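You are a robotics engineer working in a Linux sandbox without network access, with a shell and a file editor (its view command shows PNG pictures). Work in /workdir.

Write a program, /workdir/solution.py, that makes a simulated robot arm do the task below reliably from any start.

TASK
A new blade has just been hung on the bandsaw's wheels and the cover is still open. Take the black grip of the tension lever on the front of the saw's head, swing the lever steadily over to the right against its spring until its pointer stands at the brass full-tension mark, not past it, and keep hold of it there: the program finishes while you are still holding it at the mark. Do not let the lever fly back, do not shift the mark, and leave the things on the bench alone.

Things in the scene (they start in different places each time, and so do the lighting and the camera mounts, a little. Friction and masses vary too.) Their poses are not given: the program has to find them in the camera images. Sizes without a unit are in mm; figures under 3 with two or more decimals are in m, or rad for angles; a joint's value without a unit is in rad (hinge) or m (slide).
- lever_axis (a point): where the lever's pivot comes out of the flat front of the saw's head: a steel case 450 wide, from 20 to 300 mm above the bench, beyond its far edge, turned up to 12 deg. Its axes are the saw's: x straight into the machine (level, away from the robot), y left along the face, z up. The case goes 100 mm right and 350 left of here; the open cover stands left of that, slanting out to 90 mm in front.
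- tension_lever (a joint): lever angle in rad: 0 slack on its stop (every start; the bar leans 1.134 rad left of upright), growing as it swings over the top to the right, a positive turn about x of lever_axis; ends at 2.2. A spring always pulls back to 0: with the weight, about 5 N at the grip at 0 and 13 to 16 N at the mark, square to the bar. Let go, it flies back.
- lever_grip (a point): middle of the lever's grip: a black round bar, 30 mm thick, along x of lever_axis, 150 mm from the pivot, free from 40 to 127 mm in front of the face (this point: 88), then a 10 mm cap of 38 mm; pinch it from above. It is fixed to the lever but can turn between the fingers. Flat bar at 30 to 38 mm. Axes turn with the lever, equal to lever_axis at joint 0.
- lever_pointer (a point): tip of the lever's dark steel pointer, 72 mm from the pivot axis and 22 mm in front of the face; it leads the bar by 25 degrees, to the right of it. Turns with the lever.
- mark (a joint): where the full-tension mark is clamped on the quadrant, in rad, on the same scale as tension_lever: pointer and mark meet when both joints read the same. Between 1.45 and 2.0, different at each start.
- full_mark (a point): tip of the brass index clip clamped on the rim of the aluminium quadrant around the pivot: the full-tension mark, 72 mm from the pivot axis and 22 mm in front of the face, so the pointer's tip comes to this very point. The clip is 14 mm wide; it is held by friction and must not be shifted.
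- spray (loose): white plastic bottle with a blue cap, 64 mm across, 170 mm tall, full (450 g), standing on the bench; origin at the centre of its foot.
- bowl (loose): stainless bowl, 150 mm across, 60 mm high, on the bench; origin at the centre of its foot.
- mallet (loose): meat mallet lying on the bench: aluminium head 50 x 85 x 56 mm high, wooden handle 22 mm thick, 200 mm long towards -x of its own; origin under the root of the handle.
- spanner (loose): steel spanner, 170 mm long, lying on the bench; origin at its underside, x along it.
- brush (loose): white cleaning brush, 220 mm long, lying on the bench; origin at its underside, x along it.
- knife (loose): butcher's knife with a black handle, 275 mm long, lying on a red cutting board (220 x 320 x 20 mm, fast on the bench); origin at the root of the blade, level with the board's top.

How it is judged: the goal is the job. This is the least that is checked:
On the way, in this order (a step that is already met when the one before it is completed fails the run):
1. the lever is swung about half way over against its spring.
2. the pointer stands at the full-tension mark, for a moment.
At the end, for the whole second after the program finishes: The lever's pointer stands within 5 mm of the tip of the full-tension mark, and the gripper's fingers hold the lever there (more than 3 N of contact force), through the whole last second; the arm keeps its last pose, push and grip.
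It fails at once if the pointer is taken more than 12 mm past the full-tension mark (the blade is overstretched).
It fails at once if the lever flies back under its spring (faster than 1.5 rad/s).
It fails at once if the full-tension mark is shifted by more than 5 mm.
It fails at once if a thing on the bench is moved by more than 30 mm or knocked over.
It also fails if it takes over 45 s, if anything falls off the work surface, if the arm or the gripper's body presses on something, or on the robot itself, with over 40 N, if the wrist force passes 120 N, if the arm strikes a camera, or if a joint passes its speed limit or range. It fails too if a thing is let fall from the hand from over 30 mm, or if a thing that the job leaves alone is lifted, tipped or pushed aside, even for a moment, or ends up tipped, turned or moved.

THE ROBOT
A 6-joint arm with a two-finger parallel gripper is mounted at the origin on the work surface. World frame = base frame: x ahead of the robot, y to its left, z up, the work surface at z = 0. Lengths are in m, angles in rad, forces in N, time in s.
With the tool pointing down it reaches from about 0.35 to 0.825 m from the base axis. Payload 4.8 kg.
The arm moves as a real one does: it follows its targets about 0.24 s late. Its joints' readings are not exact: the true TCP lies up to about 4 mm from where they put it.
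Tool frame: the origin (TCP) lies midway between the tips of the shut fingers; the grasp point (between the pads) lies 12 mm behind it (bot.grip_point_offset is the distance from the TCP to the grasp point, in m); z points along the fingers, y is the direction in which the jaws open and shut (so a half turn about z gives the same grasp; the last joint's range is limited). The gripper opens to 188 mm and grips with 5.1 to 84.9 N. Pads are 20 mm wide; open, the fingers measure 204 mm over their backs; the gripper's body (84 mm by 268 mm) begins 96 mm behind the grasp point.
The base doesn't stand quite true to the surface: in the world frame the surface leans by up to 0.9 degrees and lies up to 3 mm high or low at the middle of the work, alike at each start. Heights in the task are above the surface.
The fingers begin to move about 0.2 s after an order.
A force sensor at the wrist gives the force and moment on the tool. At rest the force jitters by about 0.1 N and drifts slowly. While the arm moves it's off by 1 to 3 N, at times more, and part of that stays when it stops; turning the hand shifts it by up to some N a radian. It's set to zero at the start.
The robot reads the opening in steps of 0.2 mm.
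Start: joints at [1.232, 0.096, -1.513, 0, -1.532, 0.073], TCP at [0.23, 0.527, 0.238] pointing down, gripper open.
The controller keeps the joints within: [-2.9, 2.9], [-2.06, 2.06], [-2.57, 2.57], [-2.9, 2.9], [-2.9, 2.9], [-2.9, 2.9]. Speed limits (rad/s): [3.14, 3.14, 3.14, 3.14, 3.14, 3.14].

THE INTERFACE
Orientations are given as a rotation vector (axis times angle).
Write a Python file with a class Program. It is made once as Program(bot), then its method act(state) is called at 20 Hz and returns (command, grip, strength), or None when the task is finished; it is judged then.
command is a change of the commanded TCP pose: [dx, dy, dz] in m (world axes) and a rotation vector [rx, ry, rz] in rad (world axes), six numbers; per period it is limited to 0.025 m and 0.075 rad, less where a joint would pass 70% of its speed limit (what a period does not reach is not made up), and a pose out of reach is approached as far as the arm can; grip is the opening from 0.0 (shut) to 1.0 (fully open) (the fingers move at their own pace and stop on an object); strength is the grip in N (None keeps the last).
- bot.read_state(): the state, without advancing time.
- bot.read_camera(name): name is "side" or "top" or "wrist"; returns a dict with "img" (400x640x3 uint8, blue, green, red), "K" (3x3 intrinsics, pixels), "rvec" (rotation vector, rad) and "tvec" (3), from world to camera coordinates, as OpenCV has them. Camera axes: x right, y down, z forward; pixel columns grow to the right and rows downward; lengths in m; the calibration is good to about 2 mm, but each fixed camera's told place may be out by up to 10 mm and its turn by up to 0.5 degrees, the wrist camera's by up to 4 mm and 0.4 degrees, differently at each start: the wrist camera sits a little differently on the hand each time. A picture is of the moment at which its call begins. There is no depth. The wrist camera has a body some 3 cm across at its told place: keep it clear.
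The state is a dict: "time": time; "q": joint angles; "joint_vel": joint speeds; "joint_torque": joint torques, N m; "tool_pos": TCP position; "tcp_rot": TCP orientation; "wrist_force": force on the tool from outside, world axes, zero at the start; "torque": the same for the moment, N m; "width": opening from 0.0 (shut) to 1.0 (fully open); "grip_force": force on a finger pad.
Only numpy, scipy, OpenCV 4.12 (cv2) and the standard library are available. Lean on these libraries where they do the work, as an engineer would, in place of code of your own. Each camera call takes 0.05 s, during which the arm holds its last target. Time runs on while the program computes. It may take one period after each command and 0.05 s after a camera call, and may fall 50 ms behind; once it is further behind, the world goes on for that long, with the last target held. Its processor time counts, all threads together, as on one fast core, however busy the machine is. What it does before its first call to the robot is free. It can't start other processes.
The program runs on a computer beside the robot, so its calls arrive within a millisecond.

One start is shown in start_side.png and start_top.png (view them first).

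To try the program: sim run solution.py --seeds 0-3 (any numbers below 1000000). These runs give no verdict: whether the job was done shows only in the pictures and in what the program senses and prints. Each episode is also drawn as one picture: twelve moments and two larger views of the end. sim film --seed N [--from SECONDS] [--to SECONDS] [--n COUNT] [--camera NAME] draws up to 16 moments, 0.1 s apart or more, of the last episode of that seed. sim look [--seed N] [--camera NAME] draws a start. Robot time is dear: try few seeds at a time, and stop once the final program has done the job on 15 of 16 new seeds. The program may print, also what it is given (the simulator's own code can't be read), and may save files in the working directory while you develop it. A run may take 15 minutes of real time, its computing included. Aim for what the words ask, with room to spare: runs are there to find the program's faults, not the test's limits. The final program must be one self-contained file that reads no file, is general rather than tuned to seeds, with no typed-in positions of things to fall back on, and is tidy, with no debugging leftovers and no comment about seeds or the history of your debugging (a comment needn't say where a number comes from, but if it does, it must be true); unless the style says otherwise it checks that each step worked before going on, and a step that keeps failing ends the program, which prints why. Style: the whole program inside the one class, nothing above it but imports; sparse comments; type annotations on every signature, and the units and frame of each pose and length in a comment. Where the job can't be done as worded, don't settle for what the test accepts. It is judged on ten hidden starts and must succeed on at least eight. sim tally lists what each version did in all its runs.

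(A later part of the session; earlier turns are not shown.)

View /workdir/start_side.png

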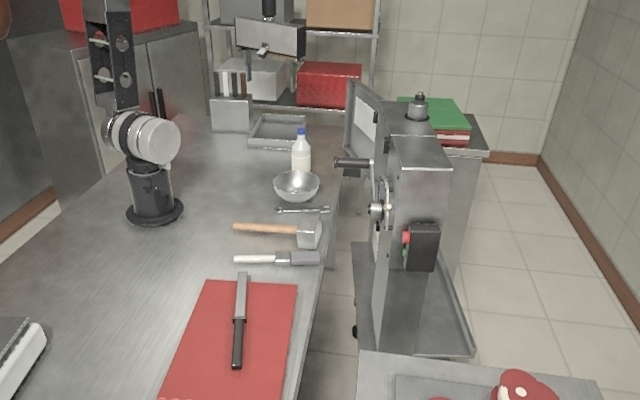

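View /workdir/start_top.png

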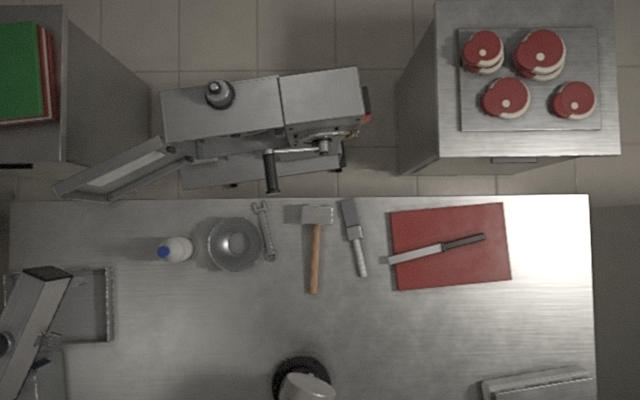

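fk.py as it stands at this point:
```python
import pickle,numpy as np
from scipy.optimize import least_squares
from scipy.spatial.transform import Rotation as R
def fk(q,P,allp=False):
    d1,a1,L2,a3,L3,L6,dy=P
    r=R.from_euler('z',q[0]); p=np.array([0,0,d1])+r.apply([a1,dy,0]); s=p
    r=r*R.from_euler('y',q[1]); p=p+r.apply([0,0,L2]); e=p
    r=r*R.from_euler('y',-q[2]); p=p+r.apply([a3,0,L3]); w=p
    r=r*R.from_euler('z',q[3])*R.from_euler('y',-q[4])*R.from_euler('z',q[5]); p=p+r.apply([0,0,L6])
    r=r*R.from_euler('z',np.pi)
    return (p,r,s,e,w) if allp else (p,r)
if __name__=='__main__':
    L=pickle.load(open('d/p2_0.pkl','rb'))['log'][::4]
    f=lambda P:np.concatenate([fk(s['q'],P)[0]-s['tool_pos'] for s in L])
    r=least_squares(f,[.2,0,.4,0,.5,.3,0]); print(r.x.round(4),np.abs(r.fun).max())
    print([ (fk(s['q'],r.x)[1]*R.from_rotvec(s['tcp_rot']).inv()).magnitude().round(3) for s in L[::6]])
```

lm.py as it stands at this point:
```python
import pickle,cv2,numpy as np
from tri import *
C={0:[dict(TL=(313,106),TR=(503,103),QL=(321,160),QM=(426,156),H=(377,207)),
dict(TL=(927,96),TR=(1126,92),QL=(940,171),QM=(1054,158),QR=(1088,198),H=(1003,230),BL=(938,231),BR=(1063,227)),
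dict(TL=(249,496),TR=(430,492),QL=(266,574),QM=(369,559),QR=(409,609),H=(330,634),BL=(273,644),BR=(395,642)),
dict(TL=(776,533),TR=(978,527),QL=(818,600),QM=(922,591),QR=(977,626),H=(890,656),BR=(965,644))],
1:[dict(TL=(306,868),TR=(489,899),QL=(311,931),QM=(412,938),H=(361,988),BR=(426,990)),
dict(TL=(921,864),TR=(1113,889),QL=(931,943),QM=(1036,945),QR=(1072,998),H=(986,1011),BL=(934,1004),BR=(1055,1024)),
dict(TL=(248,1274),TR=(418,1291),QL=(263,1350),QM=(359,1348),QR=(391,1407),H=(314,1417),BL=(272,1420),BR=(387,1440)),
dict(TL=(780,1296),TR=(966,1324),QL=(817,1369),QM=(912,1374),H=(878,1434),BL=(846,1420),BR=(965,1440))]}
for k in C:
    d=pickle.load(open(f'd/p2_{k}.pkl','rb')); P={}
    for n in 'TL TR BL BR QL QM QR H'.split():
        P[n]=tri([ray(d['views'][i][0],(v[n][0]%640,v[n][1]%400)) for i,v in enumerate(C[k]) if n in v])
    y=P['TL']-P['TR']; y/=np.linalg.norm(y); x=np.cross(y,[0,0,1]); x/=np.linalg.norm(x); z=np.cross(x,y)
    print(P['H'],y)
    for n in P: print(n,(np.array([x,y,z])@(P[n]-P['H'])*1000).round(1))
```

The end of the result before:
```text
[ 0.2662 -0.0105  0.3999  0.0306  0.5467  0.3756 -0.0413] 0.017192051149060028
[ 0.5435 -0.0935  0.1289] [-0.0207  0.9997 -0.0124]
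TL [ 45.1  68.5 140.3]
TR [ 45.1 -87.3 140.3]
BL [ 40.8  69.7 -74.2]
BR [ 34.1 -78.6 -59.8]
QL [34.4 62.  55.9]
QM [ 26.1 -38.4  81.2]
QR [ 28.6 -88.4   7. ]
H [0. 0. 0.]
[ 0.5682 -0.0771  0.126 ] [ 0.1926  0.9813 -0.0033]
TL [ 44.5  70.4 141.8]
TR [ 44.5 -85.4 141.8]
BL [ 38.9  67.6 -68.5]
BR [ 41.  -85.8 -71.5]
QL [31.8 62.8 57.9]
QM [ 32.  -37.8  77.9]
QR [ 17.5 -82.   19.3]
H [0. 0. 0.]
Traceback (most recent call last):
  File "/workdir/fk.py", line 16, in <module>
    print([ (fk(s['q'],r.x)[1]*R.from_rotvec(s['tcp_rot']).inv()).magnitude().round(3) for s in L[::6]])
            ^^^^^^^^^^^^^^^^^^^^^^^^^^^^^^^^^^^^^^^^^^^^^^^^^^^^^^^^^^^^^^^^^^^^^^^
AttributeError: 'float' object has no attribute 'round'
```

```bash
cd /workdir; cat > fk.py <<'E'
import pickle,numpy as np,itertools
from scipy.optimize import least_squares
from scipy.spatial.transform import Rotation as R
def rot(q,s4=1,s6=1):
    return R.from_euler('z',q[0])*R.from_euler('y',q[1]-q[2])*R.from_euler('z',s4*q[3])*R.from_euler('y',-q[4])*R.from_euler('z',s6*q[5])
if __name__=='__main__':
    L=pickle.load(open('d/p2_0.pkl','rb'))['log'][::4]
    for s4,s6 in itertools.product((1,-1),(1,-1)):
        print(s4,s6,np.array([(rot(s['q'],s4,s6).inv()*R.from_rotvec(s['tcp_rot'])).as_rotvec() for s in L[::12]]).round(3))
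E
python3 fk.py
```

```text
1 1 [[-0.     0.     3.142]
 [ 0.    -0.    -3.142]
 [-0.     0.     3.142]
 [ 0.    -0.     3.142]]
1 -1 [[ 0.    -0.    -2.995]
 [ 0.    -0.    -2.778]
 [-0.    -0.    -2.822]
 [ 0.    -0.     2.664]]
-1 1 [[-1.000e-03 -1.400e-02 -3.141e+00]
 [ 2.700e-02  1.450e-01 -3.130e+00]
 [-4.200e-02 -2.590e-01  3.068e+00]
 [ 1.200e-01 -4.940e-01 -2.870e+00]]
-1 -1 [[ 0.    -0.014 -2.995]
 [ 0.     0.133 -2.767]
 [ 0.     0.248 -2.874]
 [ 0.     0.506  2.854]]
```

```bash
cd /workdir; cat > fk.py <<'E'
import pickle,numpy as np,itertools
from scipy.spatial.transform import Rotation as R
def frames(q):
    r1=R.from_euler('z',q[0]); r2=r1*R.from_euler('y',q[1]); r3=r2*R.from_euler('y',-q[2]); r4=r3*R.from_euler('z',q[3]); r5=r4*R.from_euler('y',-q[4]); r6=r5*R.from_euler('z',q[5]+np.pi)
    return [r.as_matrix() for r in (r1,r2,r3,r4,r5,r6)]
def A(q):
    F=frames(q); return np.hstack([F[0],F[1][:,[0,2]],F[2][:,[0,2]],F[3][:,[0,1]],F[4][:,[0,2]]])
L=pickle.load(open('d/p2_0.pkl','rb'))['log'][::2]
M=np.vstack([A(s['q']) for s in L]); b=np.concatenate([s['tool_pos'] for s in L])
P=np.linalg.lstsq(M,b,rcond=1e-6)[0]
def fk(q): return A(q)@P, frames(q)[5]
if __name__=='__main__': print(P.round(4),np.abs(M@P-b).max())
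E
python3 fk.py
```

```text
[-0.      0.0108  0.2439  0.      0.3863  0.      0.5367 -0.     -0.0526
 -0.      0.3692] 1.6653345369377348e-15
```

```bash
cd /workdir; cat > ba.py <<'E'
import pickle,cv2,numpy as np,io,contextlib
from scipy.optimize import least_squares
from scipy.spatial.transform import Rotation as R
with contextlib.redirect_stdout(io.StringIO()): from lm import C
np.set_printoptions(precision=1,suppress=True)
N='TL TR BL BR QL QM QR H'.split()
M0=np.array([[-1,70,140],[-1,-85,140],[-1,70,-70],[-1,-85,-70],[-18,62,58],[-18,-38,79],[-18,-86,10],[-46,0,0]])/1e3
def refine(img,uv,r):
    g=cv2.resize(cv2.getRectSubPix(img,(41,41),uv).mean(2).astype('f'),None,fx=5,fy=5,interpolation=cv2.INTER_CUBIC)
    g=np.log(g.clip(1)+10); s=r*5/1.5
    D=cv2.GaussianBlur(g,(0,0),s*1.1)-cv2.GaussianBlur(g,(0,0),s*0.7)
    w=D[87:118,87:118]; i,j=np.unravel_index(w.argmax(),w.shape)
    return np.array(uv)+[(j-15)/5,(i-15)/5]
obs=[];V={}
for k in C:
    d=pickle.load(open(f'd/p2_{k}.pkl','rb'))
    for i,v in enumerate(C[k]):
        c=d['views'][i][0]; V[k,i]=c
        for n,uv in v.items(): obs.append((k,i,N.index(n),refine(c['img'],(float(uv[0]%640),float(uv[1]%400)),dict(H=8,TL=6,TR=6).get(n,3.5))))
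def f(x):
    M=x[:24].reshape(8,3); out=[(M[7]-M0[7])*1e4,[(M[0,0]-M[1,0])*1e4,(M[0,2]-M[1,2])*1e4,(M[0,0]-M[2,0])*1e4]]
    for k,i,n,uv in obs:
        y=x[24+12*k:36+12*k]; c=V[k,i]
        P=R.from_rotvec(y[3:6]).apply(M[n])+y[:3]
        P=R.from_rotvec(np.ravel(c['rvec'])).apply(P)+np.ravel(c['tvec']); P=R.from_rotvec(y[9:]).apply(P)+y[6:9]
        p=c['K']@P; out.append((p[:2]/p[2]-uv)/.4)
    for k in C: out+= [x[30+12*k:33+12*k]/.002,x[33+12*k:36+12*k]/.004]
    return np.concatenate(out)
x0=np.r_[M0.ravel(),.59,-.09,.13,0,0,0,np.zeros(6),.61,-.08,.13,0,0,-.19,np.zeros(6)]
r=least_squares(f,x0,loss='soft_l1'); M=r.x[:24].reshape(8,3)*1e3
for n,m in zip(N,M): print(n,m,np.hypot(*m[1:]).round(1),np.degrees(np.arctan2(-m[1],m[2])).round(1))
print(r.x[24:].reshape(2,12)*1e3, np.std(r.fun)*.4)
pickle.dump((r.x,V),open('d/ba.pkl','wb'))
E
python3 ba.py
```

```text
TL [ -4.2  73.  138.9] 156.9 -27.7
TR [ -4.2 -82.2 138.9] 161.4 30.6
BL [ -4.2  69.2 -77.3] 103.8 -138.2
BR [ -2.4 -86.1 -80.2] 117.7 133.0
QL [-19.7  63.9  59.1] 87.0 -47.2
QM [-20.8 -35.4  78.7] 86.3 24.2
QR [-21.8 -84.1   6.6] 84.4 85.5
H [-46.   0.  -0.] 0.0 -138.2
[[ 592.8  -93.4  133.1   21.9   14.    42.1   -0.     1.1    2.2   -2.8
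     2.4   -1.9]
 [ 614.8  -90.4  129.5   13.1   12.7 -187.3    0.    -0.     1.9   -1.9
    -3.8   -4.1]] 1.107712819917302
```

```bash
cd /workdir; cat >> ba.py <<'E'
res=r.fun[6:6+2*len(obs)].reshape(-1,2)*.4
for kk in V: print(kk,' '.join(f'{N[o[2]]}({e[0]:.1f},{e[1]:.1f})' for o,e in zip(obs,res) if o[:2]==kk))
ims=[]
for kk,c in V.items():
    im=cv2.resize(c['img'],None,fx=2,fy=2,interpolation=cv2.INTER_CUBIC)
    P=[o[3] for o in obs if o[:2]==kk]
    for p in P: cv2.circle(im,tuple(np.round(p*2+.5).astype(int)),2,(0,0,255),-1)
    x=int(np.mean(P,0)[0]*2)
    ims.append(im[80:560,x-240:x+240])
cv2.imwrite('t.png',np.vstack([np.hstack(ims[:4]),np.hstack(ims[4:])]))
E
python3 ba.py | tail -8
```

View /workdir/t.png

```text
(0, 0) TL(-0.2,-0.1) TR(-1.2,-0.1) QL(0.3,0.9) QM(-0.1,-0.6) H(-0.3,-0.1)
(0, 1) TL(1.2,0.6) TR(2.9,-2.3) QL(-0.2,-0.5) QM(0.2,0.8) QR(-2.4,0.3) H(6.4,-0.0) BL(0.9,0.3) BR(0.6,-0.0)
(0, 2) TL(1.4,0.8) TR(-0.4,-0.2) QL(-0.1,0.1) QM(4.2,-1.4) QR(0.1,0.8) H(-1.2,-0.3) BL(-0.7,-0.2) BR(-1.4,0.1)
(0, 3) TL(-0.7,-0.3) TR(0.0,2.0) QL(-0.3,-0.2) QM(0.0,0.4) QR(-2.7,0.2) H(0.3,-1.1) BR(4.7,-0.2)
(1, 0) TL(-0.2,0.5) TR(2.5,-0.5) QL(0.3,-0.3) QM(-0.3,-0.8) H(-0.1,0.7) BR(0.1,0.1)
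(1, 1) TL(-0.3,0.0) TR(-2.1,0.4) QL(0.2,0.2) QM(-0.1,-0.0) QR(1.9,-0.7) H(0.3,0.1) BL(-0.0,0.3) BR(-0.5,-0.1)
(1, 2) TL(-0.1,-0.8) TR(0.9,-0.0) QL(-0.1,0.4) QM(-0.1,0.4) QR(2.5,-0.5) H(-0.1,0.6) BL(-0.8,-0.2) BR(-0.3,-0.1)
(1, 3) TL(0.5,-1.4) TR(-0.2,0.7) QL(0.0,-0.1) QM(-0.1,-0.0) H(-0.3,0.0) BL(0.8,-0.2) BR(0.1,0.2)
```

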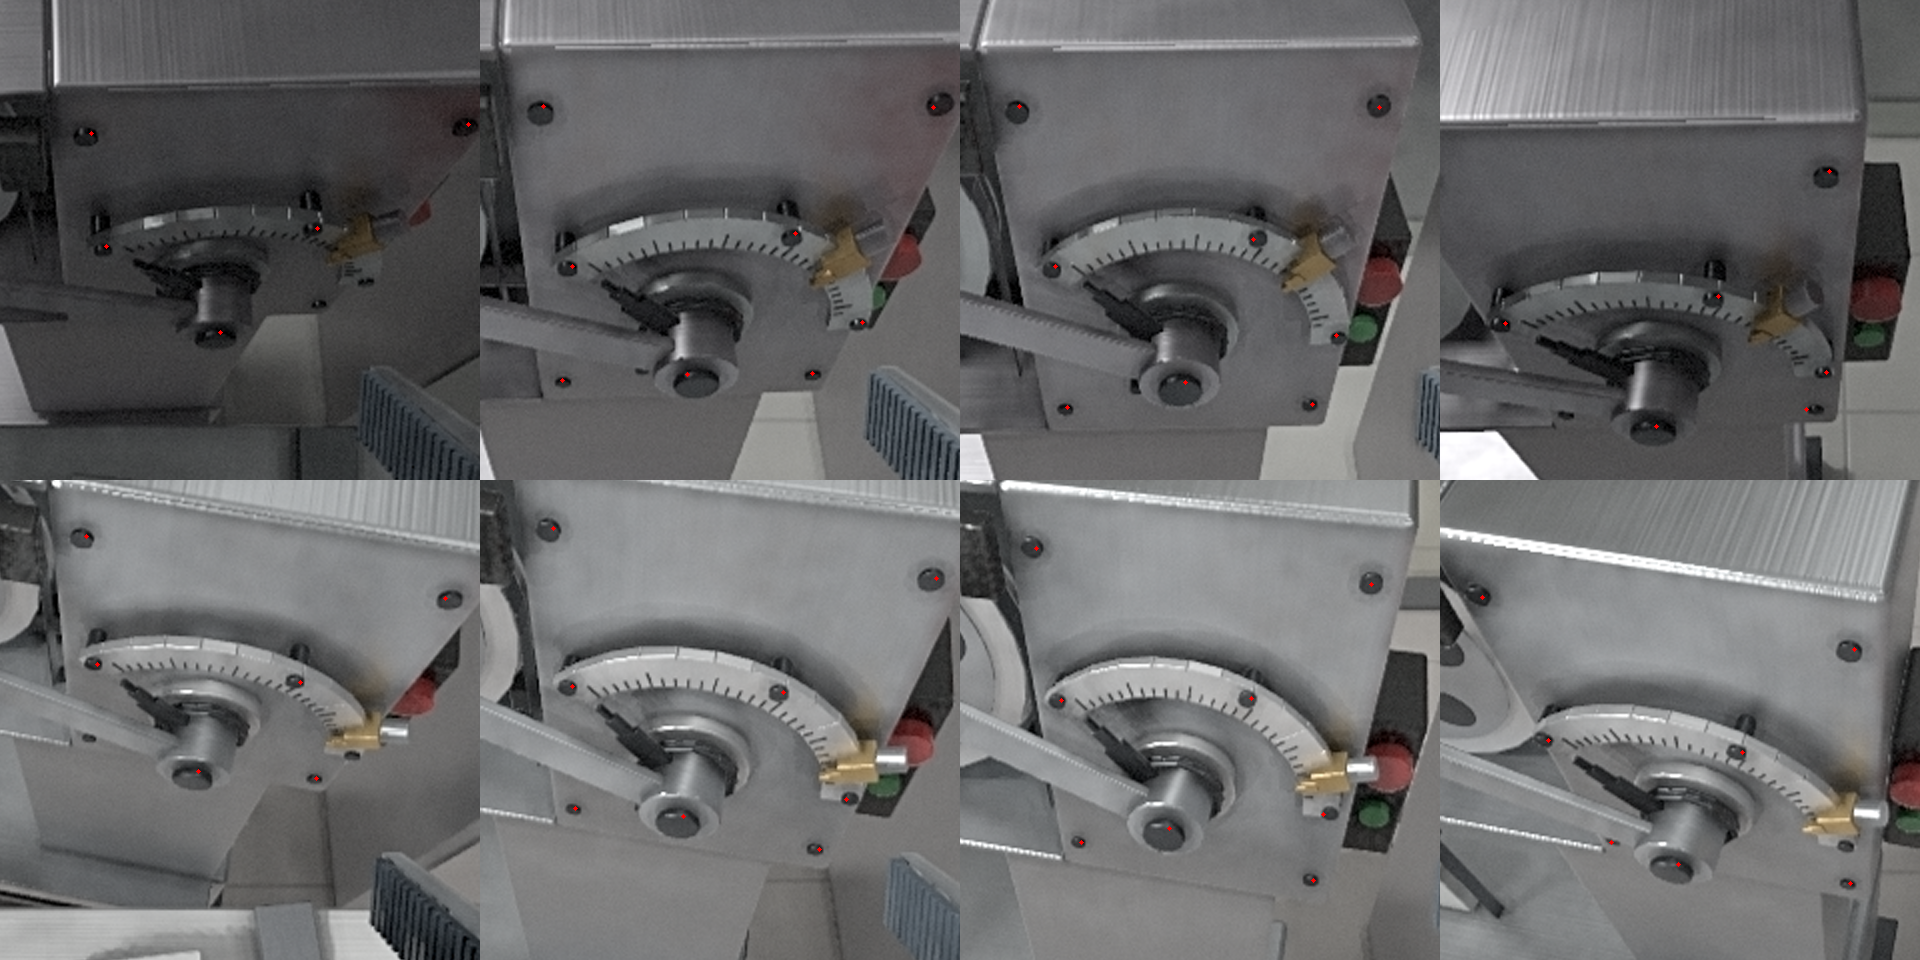

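```bash
cd /workdir; cat > ba2.py <<'E'
import pickle,cv2,numpy as np,glob
from scipy.optimize import least_squares
from scipy.spatial.transform import Rotation as R
np.set_printoptions(precision=1,suppress=True,linewidth=150)
N='TL TR BL BR QL QM QR H'.split()
RAD=np.array([5,5,5,5,4,4,4,9])/1e3
x,V=pickle.load(open('d/ba.pkl','rb'))
def proj(x,k,c,M):
    y=x[24+12*k:36+12*k]
    P=R.from_rotvec(y[3:6]).apply(M)+y[:3]
    P=R.from_rotvec(np.ravel(c['rvec'])).apply(P)+np.ravel(c['tvec']); P=R.from_rotvec(y[9:]).apply(P)+y[6:9]
    p=P@c['K'].T; return p[...,:2]/p[...,2:]
def patch(x,k,c,m,half,step):
    a=np.arange(-half,half+1)*step; Y,Z=np.meshgrid(-a,-a)
    uv=proj(x,k,c,np.c_[0*Y.ravel(),Y.ravel(),Z.ravel()]+m).reshape(*Y.shape,2).astype('f')
    return cv2.remap(c['img'],uv[...,0],uv[...,1],cv2.INTER_CUBIC),uv
for it in range(3):
    obs=[];rows=[]
    for (k,i),c in V.items():
        row=[]
        for n in range(8):
            st=RAD[n]/16; im,uv=patch(x,k,c,x[:24].reshape(8,3)[n],50,st)
            a=np.hypot(*np.mgrid[-24:25,-24:25]); T=np.clip((a-16)/4,-.5,.5).astype('f')
            s=cv2.matchTemplate(im.mean(2).astype('f'),T,cv2.TM_CCOEFF_NORMED); _,b,_,(u,v)=cv2.minMaxLoc(s)
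            if b>.6: obs.append((k,i,n,uv[v+24,u+24]))
            im=cv2.resize(im,None,fx=1.5,fy=1.5);cv2.circle(im,(int((u+24.5)*1.5),int((v+24.5)*1.5)),24,(0,0,255)); cv2.putText(im,f'{b:.2f}',(2,12),0,.4,(0,255,0)); row.append(im)
        rows.append(np.hstack(row))
    def f(x):
        M=x[:24].reshape(8,3); out=[(M[7]-[-.047,0,0])*1e4,np.array([M[0,0]-M[1,0],M[0,2]-M[1,2],M[0,0]-M[2,0],M[0,0]-M[3,0],M[4,0]-M[5,0],M[4,0]-M[6,0]])*1e4]
        for k,i,n,uv in obs: out.append((proj(x,k,V[k,i],M[n])-uv)/.4)
        for k in (0,1): out+= [x[30+12*k:33+12*k]/.002,x[33+12*k:36+12*k]/.004]
        return np.concatenate(out)
    r=least_squares(f,x,loss='soft_l1'); x=r.x
M=x[:24].reshape(8,3)*1e3
for n,m in zip(N,M): print(n,m,np.hypot(*m[1:]).round(1),np.degrees(np.arctan2(-m[1],m[2])).round(1))
print(r.x[24:].reshape(2,12)*1e3, np.std(r.fun)*.4)
res=r.fun[9:9+2*len(obs)].reshape(-1,2)*.4
for kk in V: print(kk,' '.join(f'{N[o[2]]}({e[0]:.1f},{e[1]:.1f})' for o,e in zip(obs,res) if o[:2]==kk))
cv2.imwrite('t.png',np.vstack(rows))
ims=[patch(x,k,c,np.array([-.022,-.015,.04]),220,.0005)[0][40:360] for (k,i),c in V.items()]
cv2.imwrite('s.png',np.vstack([np.hstack(ims[:4]),np.hstack(ims[4:])]))
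pickle.dump((x,V),open('d/ba2.pkl','wb'))
E
python3 ba2.py
```

View /workdir/t.png

View /workdir/s.png

```text
TL [ 23.6 -37.  184.2] 187.9 11.4
TR [  23.6 -193.1  184.2] 266.9 46.4
BL [ 23.6 -38.  -36.2] 52.4 133.6
BR [  23.6 -194.   -36.8] 197.4 100.7
QL [  7.6 -44.7 102.9] 112.2 23.5
QM [   7.6 -144.7  122.5] 189.6 49.7
QR [   7.6 -195.4   47.2] 201.0 76.4
H [-47.   0.  -0.] 0.0 -155.7
[[ 560.5   14.9   86.6    3.5    3.2   33.8    0.     0.3    1.7    0.8    1.5   -1.5]
 [ 610.2   24.6   84.3    0.5   -0.9 -187.3    0.1    0.6    1.2   -1.4   -0.4    1.3]] 0.45917750698466825
(0, 0) TR(-0.0,0.2) QR(0.1,-0.1)
(0, 1) TL(0.3,0.0) TR(-0.2,-1.3) BL(0.1,0.1) BR(0.2,0.1) QL(-0.2,-1.2) QM(0.3,0.7)
(0, 2) TL(-0.1,0.0) TR(-0.1,-0.1) BL(-0.2,0.1) BR(-0.2,0.0) QL(-0.3,1.0) QM(-0.2,-0.3) QR(0.1,1.2)
(0, 3) TR(0.3,0.2) BL(0.0,-0.2) BR(0.0,-0.1) QR(0.1,-1.3)
(1, 0) TL(-0.0,1.0) TR(-0.3,-0.1) BL(0.5,0.0) BR(0.2,0.2) QL(0.6,-1.2) QM(0.1,-2.2) QR(0.1,0.1)
(1, 1) TL(-0.0,0.0) TR(0.0,-0.0) BL(-0.2,0.1) BR(0.1,-0.1) QL(0.3,-0.7) QM(-0.1,0.6) QR(0.3,-0.8)
(1, 2) TL(-0.2,-0.6) TR(-0.1,0.3) BL(-0.4,0.2) BR(-0.2,0.0) QL(-0.0,0.4) QM(0.1,-0.4) QR(-0.5,0.1)
(1, 3) TR(0.4,-0.3) BL(0.3,-1.3) BR(-0.2,0.0) QL(-0.1,1.2) QM(-0.1,0.3) QR(-0.4,0.4) H(0.0,-0.0)
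```

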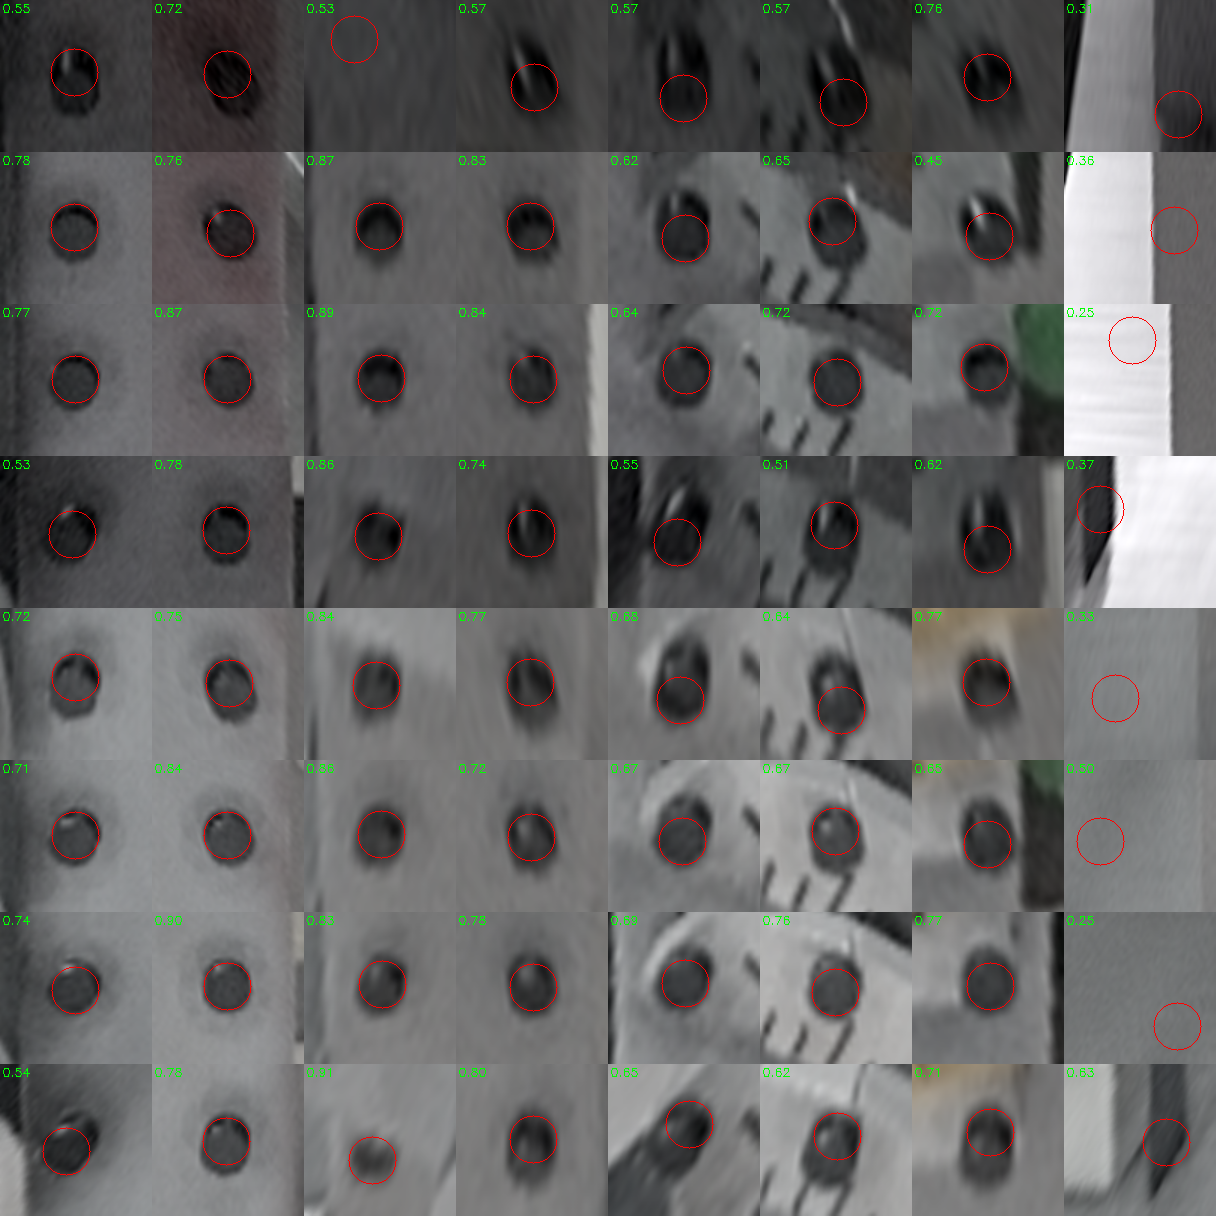

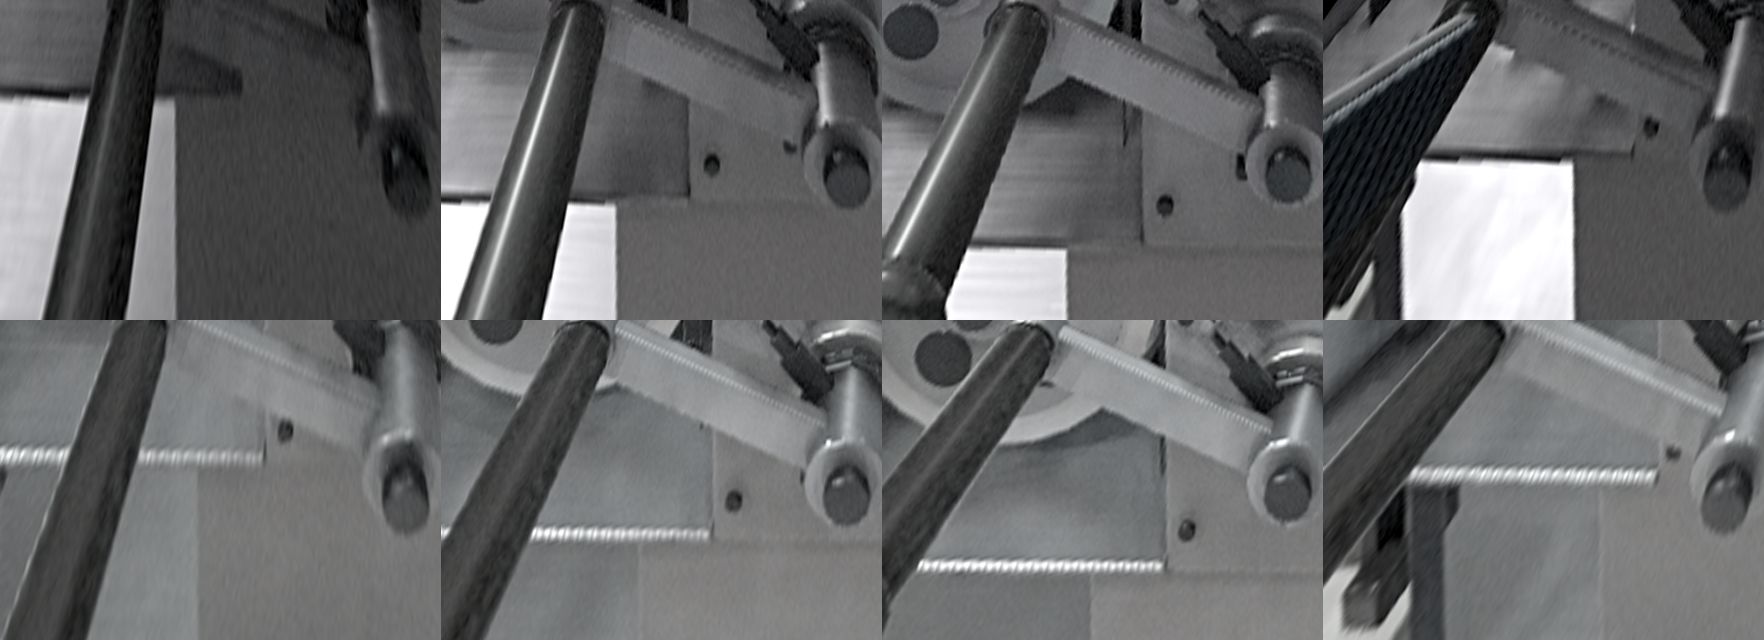

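```bash
cd /workdir; python3 - <<'E'
s=open('ba2.py').read()
s=s.replace("a=np.hypot(*np.mgrid[-24:25,-24:25]); T=np.clip((a-16)/4,-.5,.5).astype('f')",
"""m=x[:24].reshape(8,3)[n]; J=np.c_[uv[50,51]-uv[50,50],uv[51,50]-uv[50,50]]; e=np.linalg.solve(J,proj(x,k,c,m+[TH[n]/2,0,0])-proj(x,k,c,m))
            G=np.dstack(np.mgrid[-32:33,-32:33][::-1]); a=np.linalg.norm(G-np.clip(G@e/(e@e),-1,1)[...,None]*e,axis=2); T=np.clip((a-16)/4,-.5,.5).astype('f'); mask=(a<23).astype('f')""")
s=s.replace("TM_CCOEFF_NORMED)","TM_CCOEFF_NORMED,mask=mask)").replace("v+24,u+24","v+32,u+32").replace("24.5","32.5").replace("b>.6","b>.55")
s=s.replace("x,V=pickle","TH=np.array([2,2,2,2,2.5,2.5,2.5,4])/1e3\nx,V=pickle",1)
s=s.replace("M[7]-[-.047,0,0])*1e4","M[7]-[M[7,0],0,0])*1e4,[(M[0,0]+.001)*1e4]").replace("9:9+","10:10+")
open('ba2.py','w').write(s)
E
python3 ba2.py
```

View /workdir/t.png

View /workdir/s.png

```text
TL [ -1.   73.4 142.9] 160.7 -27.2
TR [ -1.  -82.6 142.9] 165.1 30.0
BL [ -1.   72.8 -77.7] 106.5 -136.9
BR [ -1.  -83.  -77.7] 113.7 133.1
QL [-17.2  65.6  62.8] 90.8 -46.2
QM [-17.2 -34.1  81.5] 88.4 22.7
QR [-17.2 -84.6   6.6] 84.9 85.5
H [-40.5   0.   -0. ] 0.0 -148.8
[[ 587.5  -96.3  126.8   -1.8    1.5   31.6   -0.1   -0.6    1.4    1.6   -1.5    0.2]
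 [ 611.7  -89.8  126.    -1.1   -0.9 -194.3    0.     0.3    2.     0.3   -2.8   -2.4]] 0.2644370925500254
(0, 0) TL(-0.0,-0.0) TR(-0.0,-0.0) BR(0.2,0.1) QL(0.2,0.2) QM(0.1,-0.1) QR(0.1,-0.1)
(0, 1) TL(-0.0,-0.0) TR(0.1,-0.3) BL(0.0,0.1) BR(0.1,-0.1) QL(-0.0,-0.1) QM(-0.0,-0.0) QR(0.3,0.0)
(0, 2) TL(-0.0,-0.0) TR(-0.4,-0.0) BL(-0.2,0.1) BR(-0.2,0.0) QL(-0.2,0.2) QM(-0.3,-0.0) QR(-0.1,0.5)
(0, 3) TL(0.1,0.2) TR(0.3,0.2) BL(0.2,-0.3) BR(-0.2,-0.0) QL(0.0,-0.3) QM(0.2,0.1) QR(0.0,-0.1) H(-2.1,0.0)
(1, 0) TL(0.1,0.2) TR(-0.0,-0.1) BL(0.3,-0.0) BR(0.1,0.1) QL(0.2,-0.1) QM(0.0,-0.2) QR(0.1,-0.0) H(0.1,0.2)
(1, 1) TL(0.1,-0.1) TR(-0.0,-0.1) BL(-0.1,0.1) BR(0.2,-0.0) QL(-0.0,-0.2) QM(-0.0,-0.1) QR(0.2,-0.1)
(1, 2) TL(-0.3,-0.4) TR(-0.1,0.3) BL(-0.5,0.2) BR(-0.1,0.3) QL(-0.4,0.1) QM(-0.0,0.1) QR(-0.5,0.1)
(1, 3) TL(0.0,0.1) TR(0.1,0.0) BL(0.1,-1.1) BR(-0.2,-0.0) QL(0.1,0.2) QM(0.0,0.0) QR(-0.2,-0.0) H(0.4,-0.1)
```

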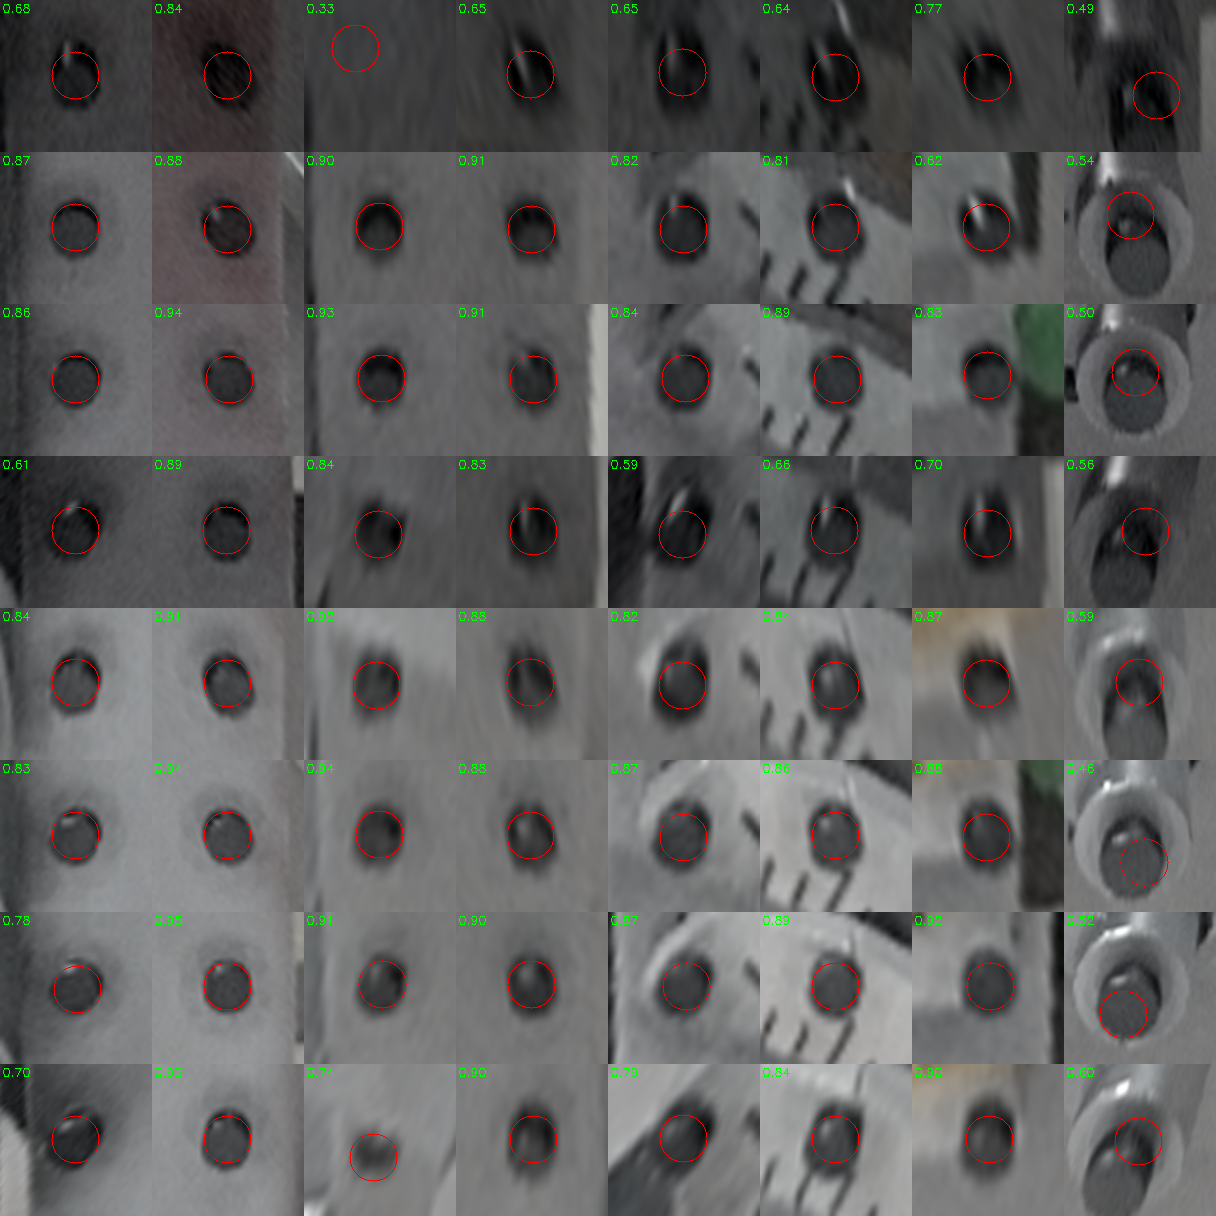

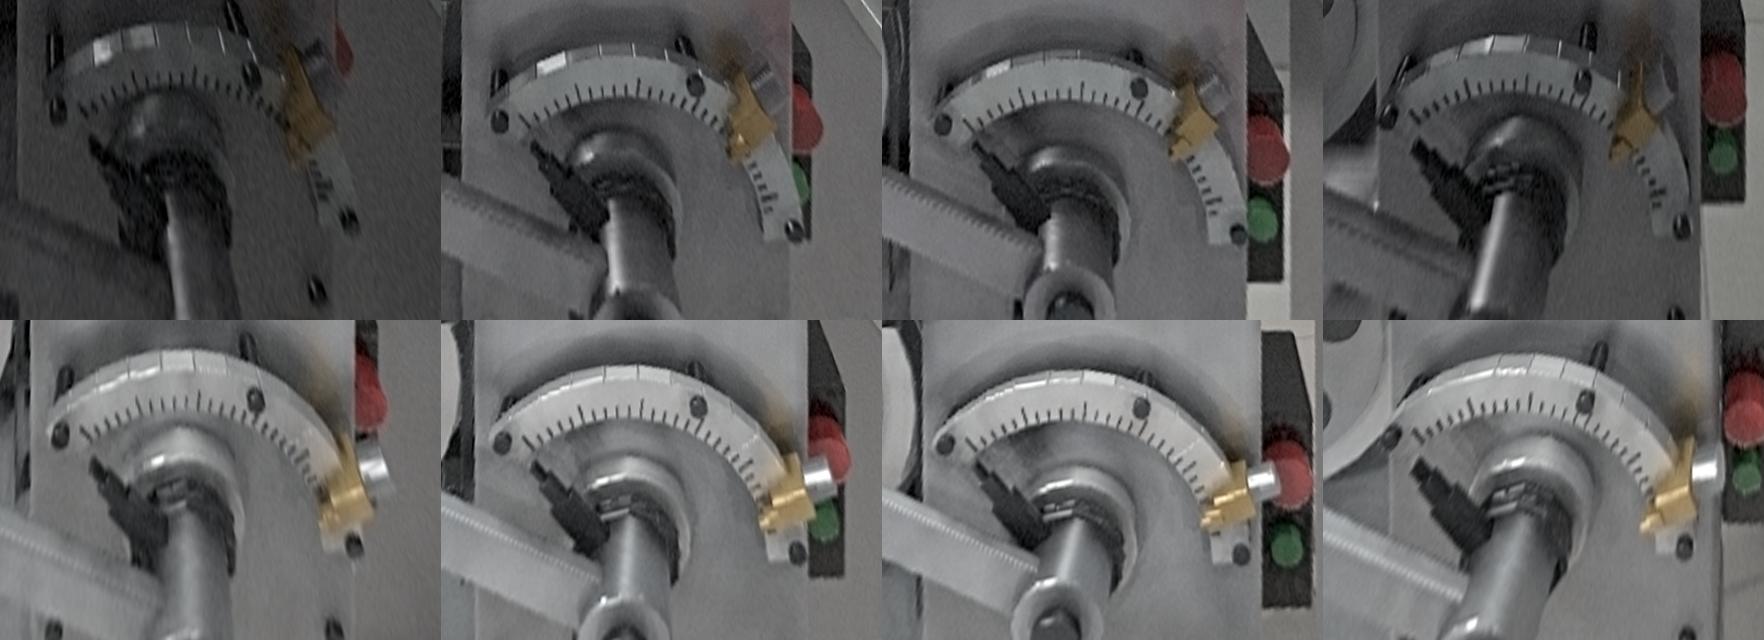

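```bash
cd /workdir; sed -i 's/4,4,4,9\]/4,4,4,11.5]/; s/2.5,2.5,2.5,4\]/2.5,2.5,2.5,5]/' ba2.py; cat >> ba2.py <<'E'
def radial(k,c,ang,depth):
    rr,tt=np.meshgrid(np.arange(.03,.12,.0002),np.arange(-.02,.02,.0002))
    u=np.array([0,-np.sin(ang),np.cos(ang)]); w=np.array([0,-np.cos(ang),-np.sin(ang)])
    uv=proj(x,k,c,rr.reshape(-1,1)*u+tt.reshape(-1,1)*w+[-depth,0,0]).reshape(*rr.shape,2).astype('f')
    im=cv2.remap(c['img'],uv[...,0],uv[...,1],cv2.INTER_CUBIC); im=cv2.convertScaleAbs(im,alpha=120/im.mean())
    im[100,::4]=(0,0,255); im[::4,210]=(0,0,255); im[:8,::50]=(0,255,0); return im
cv2.imwrite('s.png',np.vstack([np.hstack([radial(k,c,-.698,.022),radial(k,c,[.93,1.28][k],.022),radial(k,c,[.93,1.28][k],.025)]) for (k,i),c in V.items()]))
E
python3 ba2.py
```

View /workdir/s.png

```text
TL [ -1.   70.7 142. ] 158.7 -26.5
TR [ -1.  -85.1 142. ] 165.6 30.9
BL [ -1.   70.3 -78.5] 105.4 -138.1
BR [ -1.  -85.4 -78.7] 116.2 132.7
QL [-17.1  63.   61.8] 88.3 -45.5
QM [-17.1 -36.7  80.5] 88.5 24.5
QR [-17.1 -87.1   5.6] 87.3 86.3
H [-44.3  -0.    0. ] 0.0 11.7
[[ 586.8  -93.7  127.4   -2.5    2.4   31.7    0.    -0.7    1.3    3.    -1.4    0.3]
 [ 612.   -87.   126.6   -1.4   -0.1 -193.4    0.     0.3    1.7    0.9   -2.1   -2.1]] 0.2977310049266282
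(0, 0) TL(-0.0,-0.1) TR(0.0,0.0) BR(0.2,0.0) QL(0.2,0.2) QM(-0.1,-0.1) QR(0.1,-0.1) H(-0.1,0.8)
(0, 1) TL(-0.0,0.0) TR(0.1,-0.2) BL(0.2,-0.0) BR(0.1,-0.1) QL(0.0,-0.1) QM(0.2,-0.0) QR(0.2,-0.0) H(-0.3,-0.8)
(0, 2) TL(-0.1,-0.1) TR(-0.1,0.1) BL(-0.3,0.1) BR(-0.2,-0.0) QL(-0.2,0.2) QM(-0.4,0.1) QR(-0.1,0.4) H(0.1,0.0)
(0, 3) TL(0.2,0.1) TR(-0.0,-0.0) BL(0.0,-0.2) BR(-0.2,-0.0) QL(-0.0,-0.3) QM(0.2,0.0) QR(0.0,-0.2) H(-0.0,1.9)
(1, 0) TL(0.1,0.2) TR(0.0,-0.1) BL(0.3,-0.0) BR(0.1,-0.0) QL(0.3,0.0) QM(-0.0,-0.2) QR(0.1,-0.0) H(-0.3,1.2)
(1, 1) TL(0.0,-0.0) TR(0.0,-0.1) BL(-0.1,0.1) BR(0.2,0.0) QL(0.0,-0.2) QM(0.2,-0.0) QR(0.2,-0.1) H(0.2,-0.6)
(1, 2) TL(-0.3,-0.3) TR(-0.1,0.2) BL(-0.5,0.3) BR(-0.1,0.3) QL(-0.4,0.1) QM(-0.1,0.2) QR(-0.5,0.1) H(0.0,0.0)
(1, 3) TL(0.0,0.0) TR(0.0,0.2) BL(0.2,-1.0) BR(-0.2,0.1) QL(-0.0,0.3) QM(-0.0,-0.1) QR(-0.2,0.0) H(0.7,-0.8)
```

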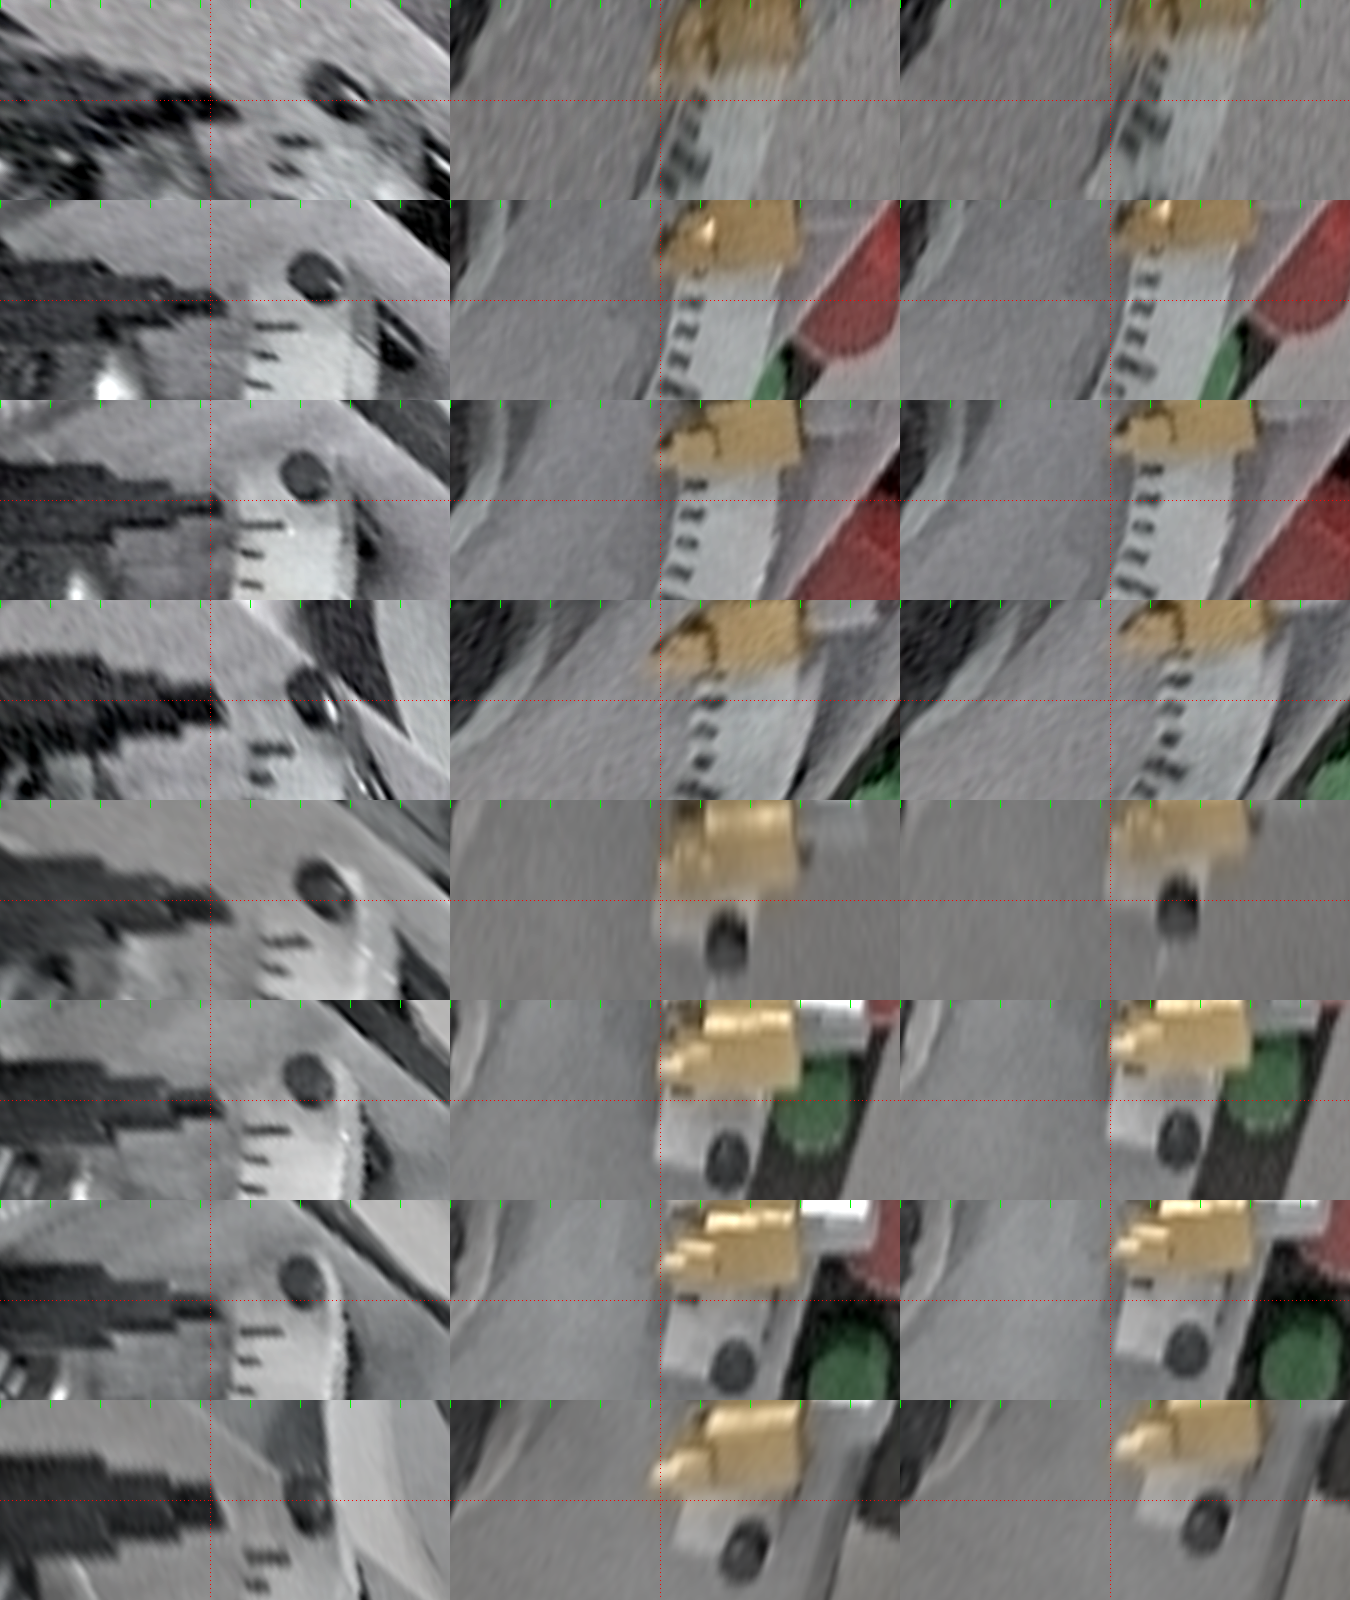

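```bash
cd /workdir; cat > ik.py <<'E'
import numpy as np,itertools
from fk import fk
from scipy.optimize import least_squares
from scipy.spatial.transform import Rotation as R
np.set_printoptions(precision=2,suppress=True)
def ik(p,r,q):
    def f(q):
        a,b=fk(q); return np.r_[a-p,.3*R.from_matrix(b@r.as_matrix().T).as_rotvec()]
    s=least_squares(f,q); assert s.cost<1e-8; return s.x
def hand(roll,tilt): return R.from_euler('x',roll)*R.from_euler('y',-tilt)*R.from_euler('x',np.pi)
out={}
for x,y,yaw in itertools.product((.56,.68),(-.13,.1),(-.21,.21)):
    S=R.from_euler('z',yaw); o=np.array([x,y,.13]); q=np.array([.1,-.8,-2.2,0,-1.1,.1])
    def go(n,p,h):
        global q
        q=ik(o+S.apply(p),S*h,q); out.setdefault(n,[]).append(q)
    go('v2',R.from_euler('x',.5).apply([-.13,0,.15]),hand(.5,.72))
    for n,th,roll,back in(('pre',0,-.2,.07),('grasp',0,-.2,-.022),('mid',1.1,.15,-.022),('e1',1.45,.47,-.022),('e2',2.0,1.02,-.022)):
        h=hand(roll,.55); go(n,R.from_euler('x',th-1.134).apply([-.088,0,.15])-back*h.apply([0,0,1]),h)
for n,v in out.items(): print(n,np.min(v,0),np.max(v,0))
print(ik([.45,-.02,.31],hand(0,.72),q*0+[.1,-.8,-2.2,0,-1.1,.1]))
E
python3 ik.py
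```

```text
v2 [-0.99 -1.27 -2.55  0.15 -1.57 -1.08] [ 0.12  0.05 -1.68  0.86 -0.74  0.51]
pre [ 0.16 -1.   -2.39 -0.59 -1.38 -0.06] [ 0.97  0.06 -1.7  -0.17 -0.98  1.24]
grasp [ 0.12 -0.82 -2.46 -0.62 -1.2  -0.06] [ 0.87  0.14 -1.75 -0.18 -0.77  1.24]
mid [-0.54 -0.65 -2.2  -0.29 -1.27 -0.78] [ 0.52 -0.14 -1.77  0.49 -0.94  0.84]
e1 [-0.77 -0.81 -2.31  0.27 -1.52 -0.9 ] [ 0.08  0.13 -1.54  0.71 -0.84  0.35]
e2 [-1.07 -0.56 -2.4   0.94 -1.86 -0.86] [-0.52  0.62 -1.2   1.21 -1.14 -0.5 ]
[ 0.11 -0.97 -2.31 -0.08 -1.08  0.12]
```

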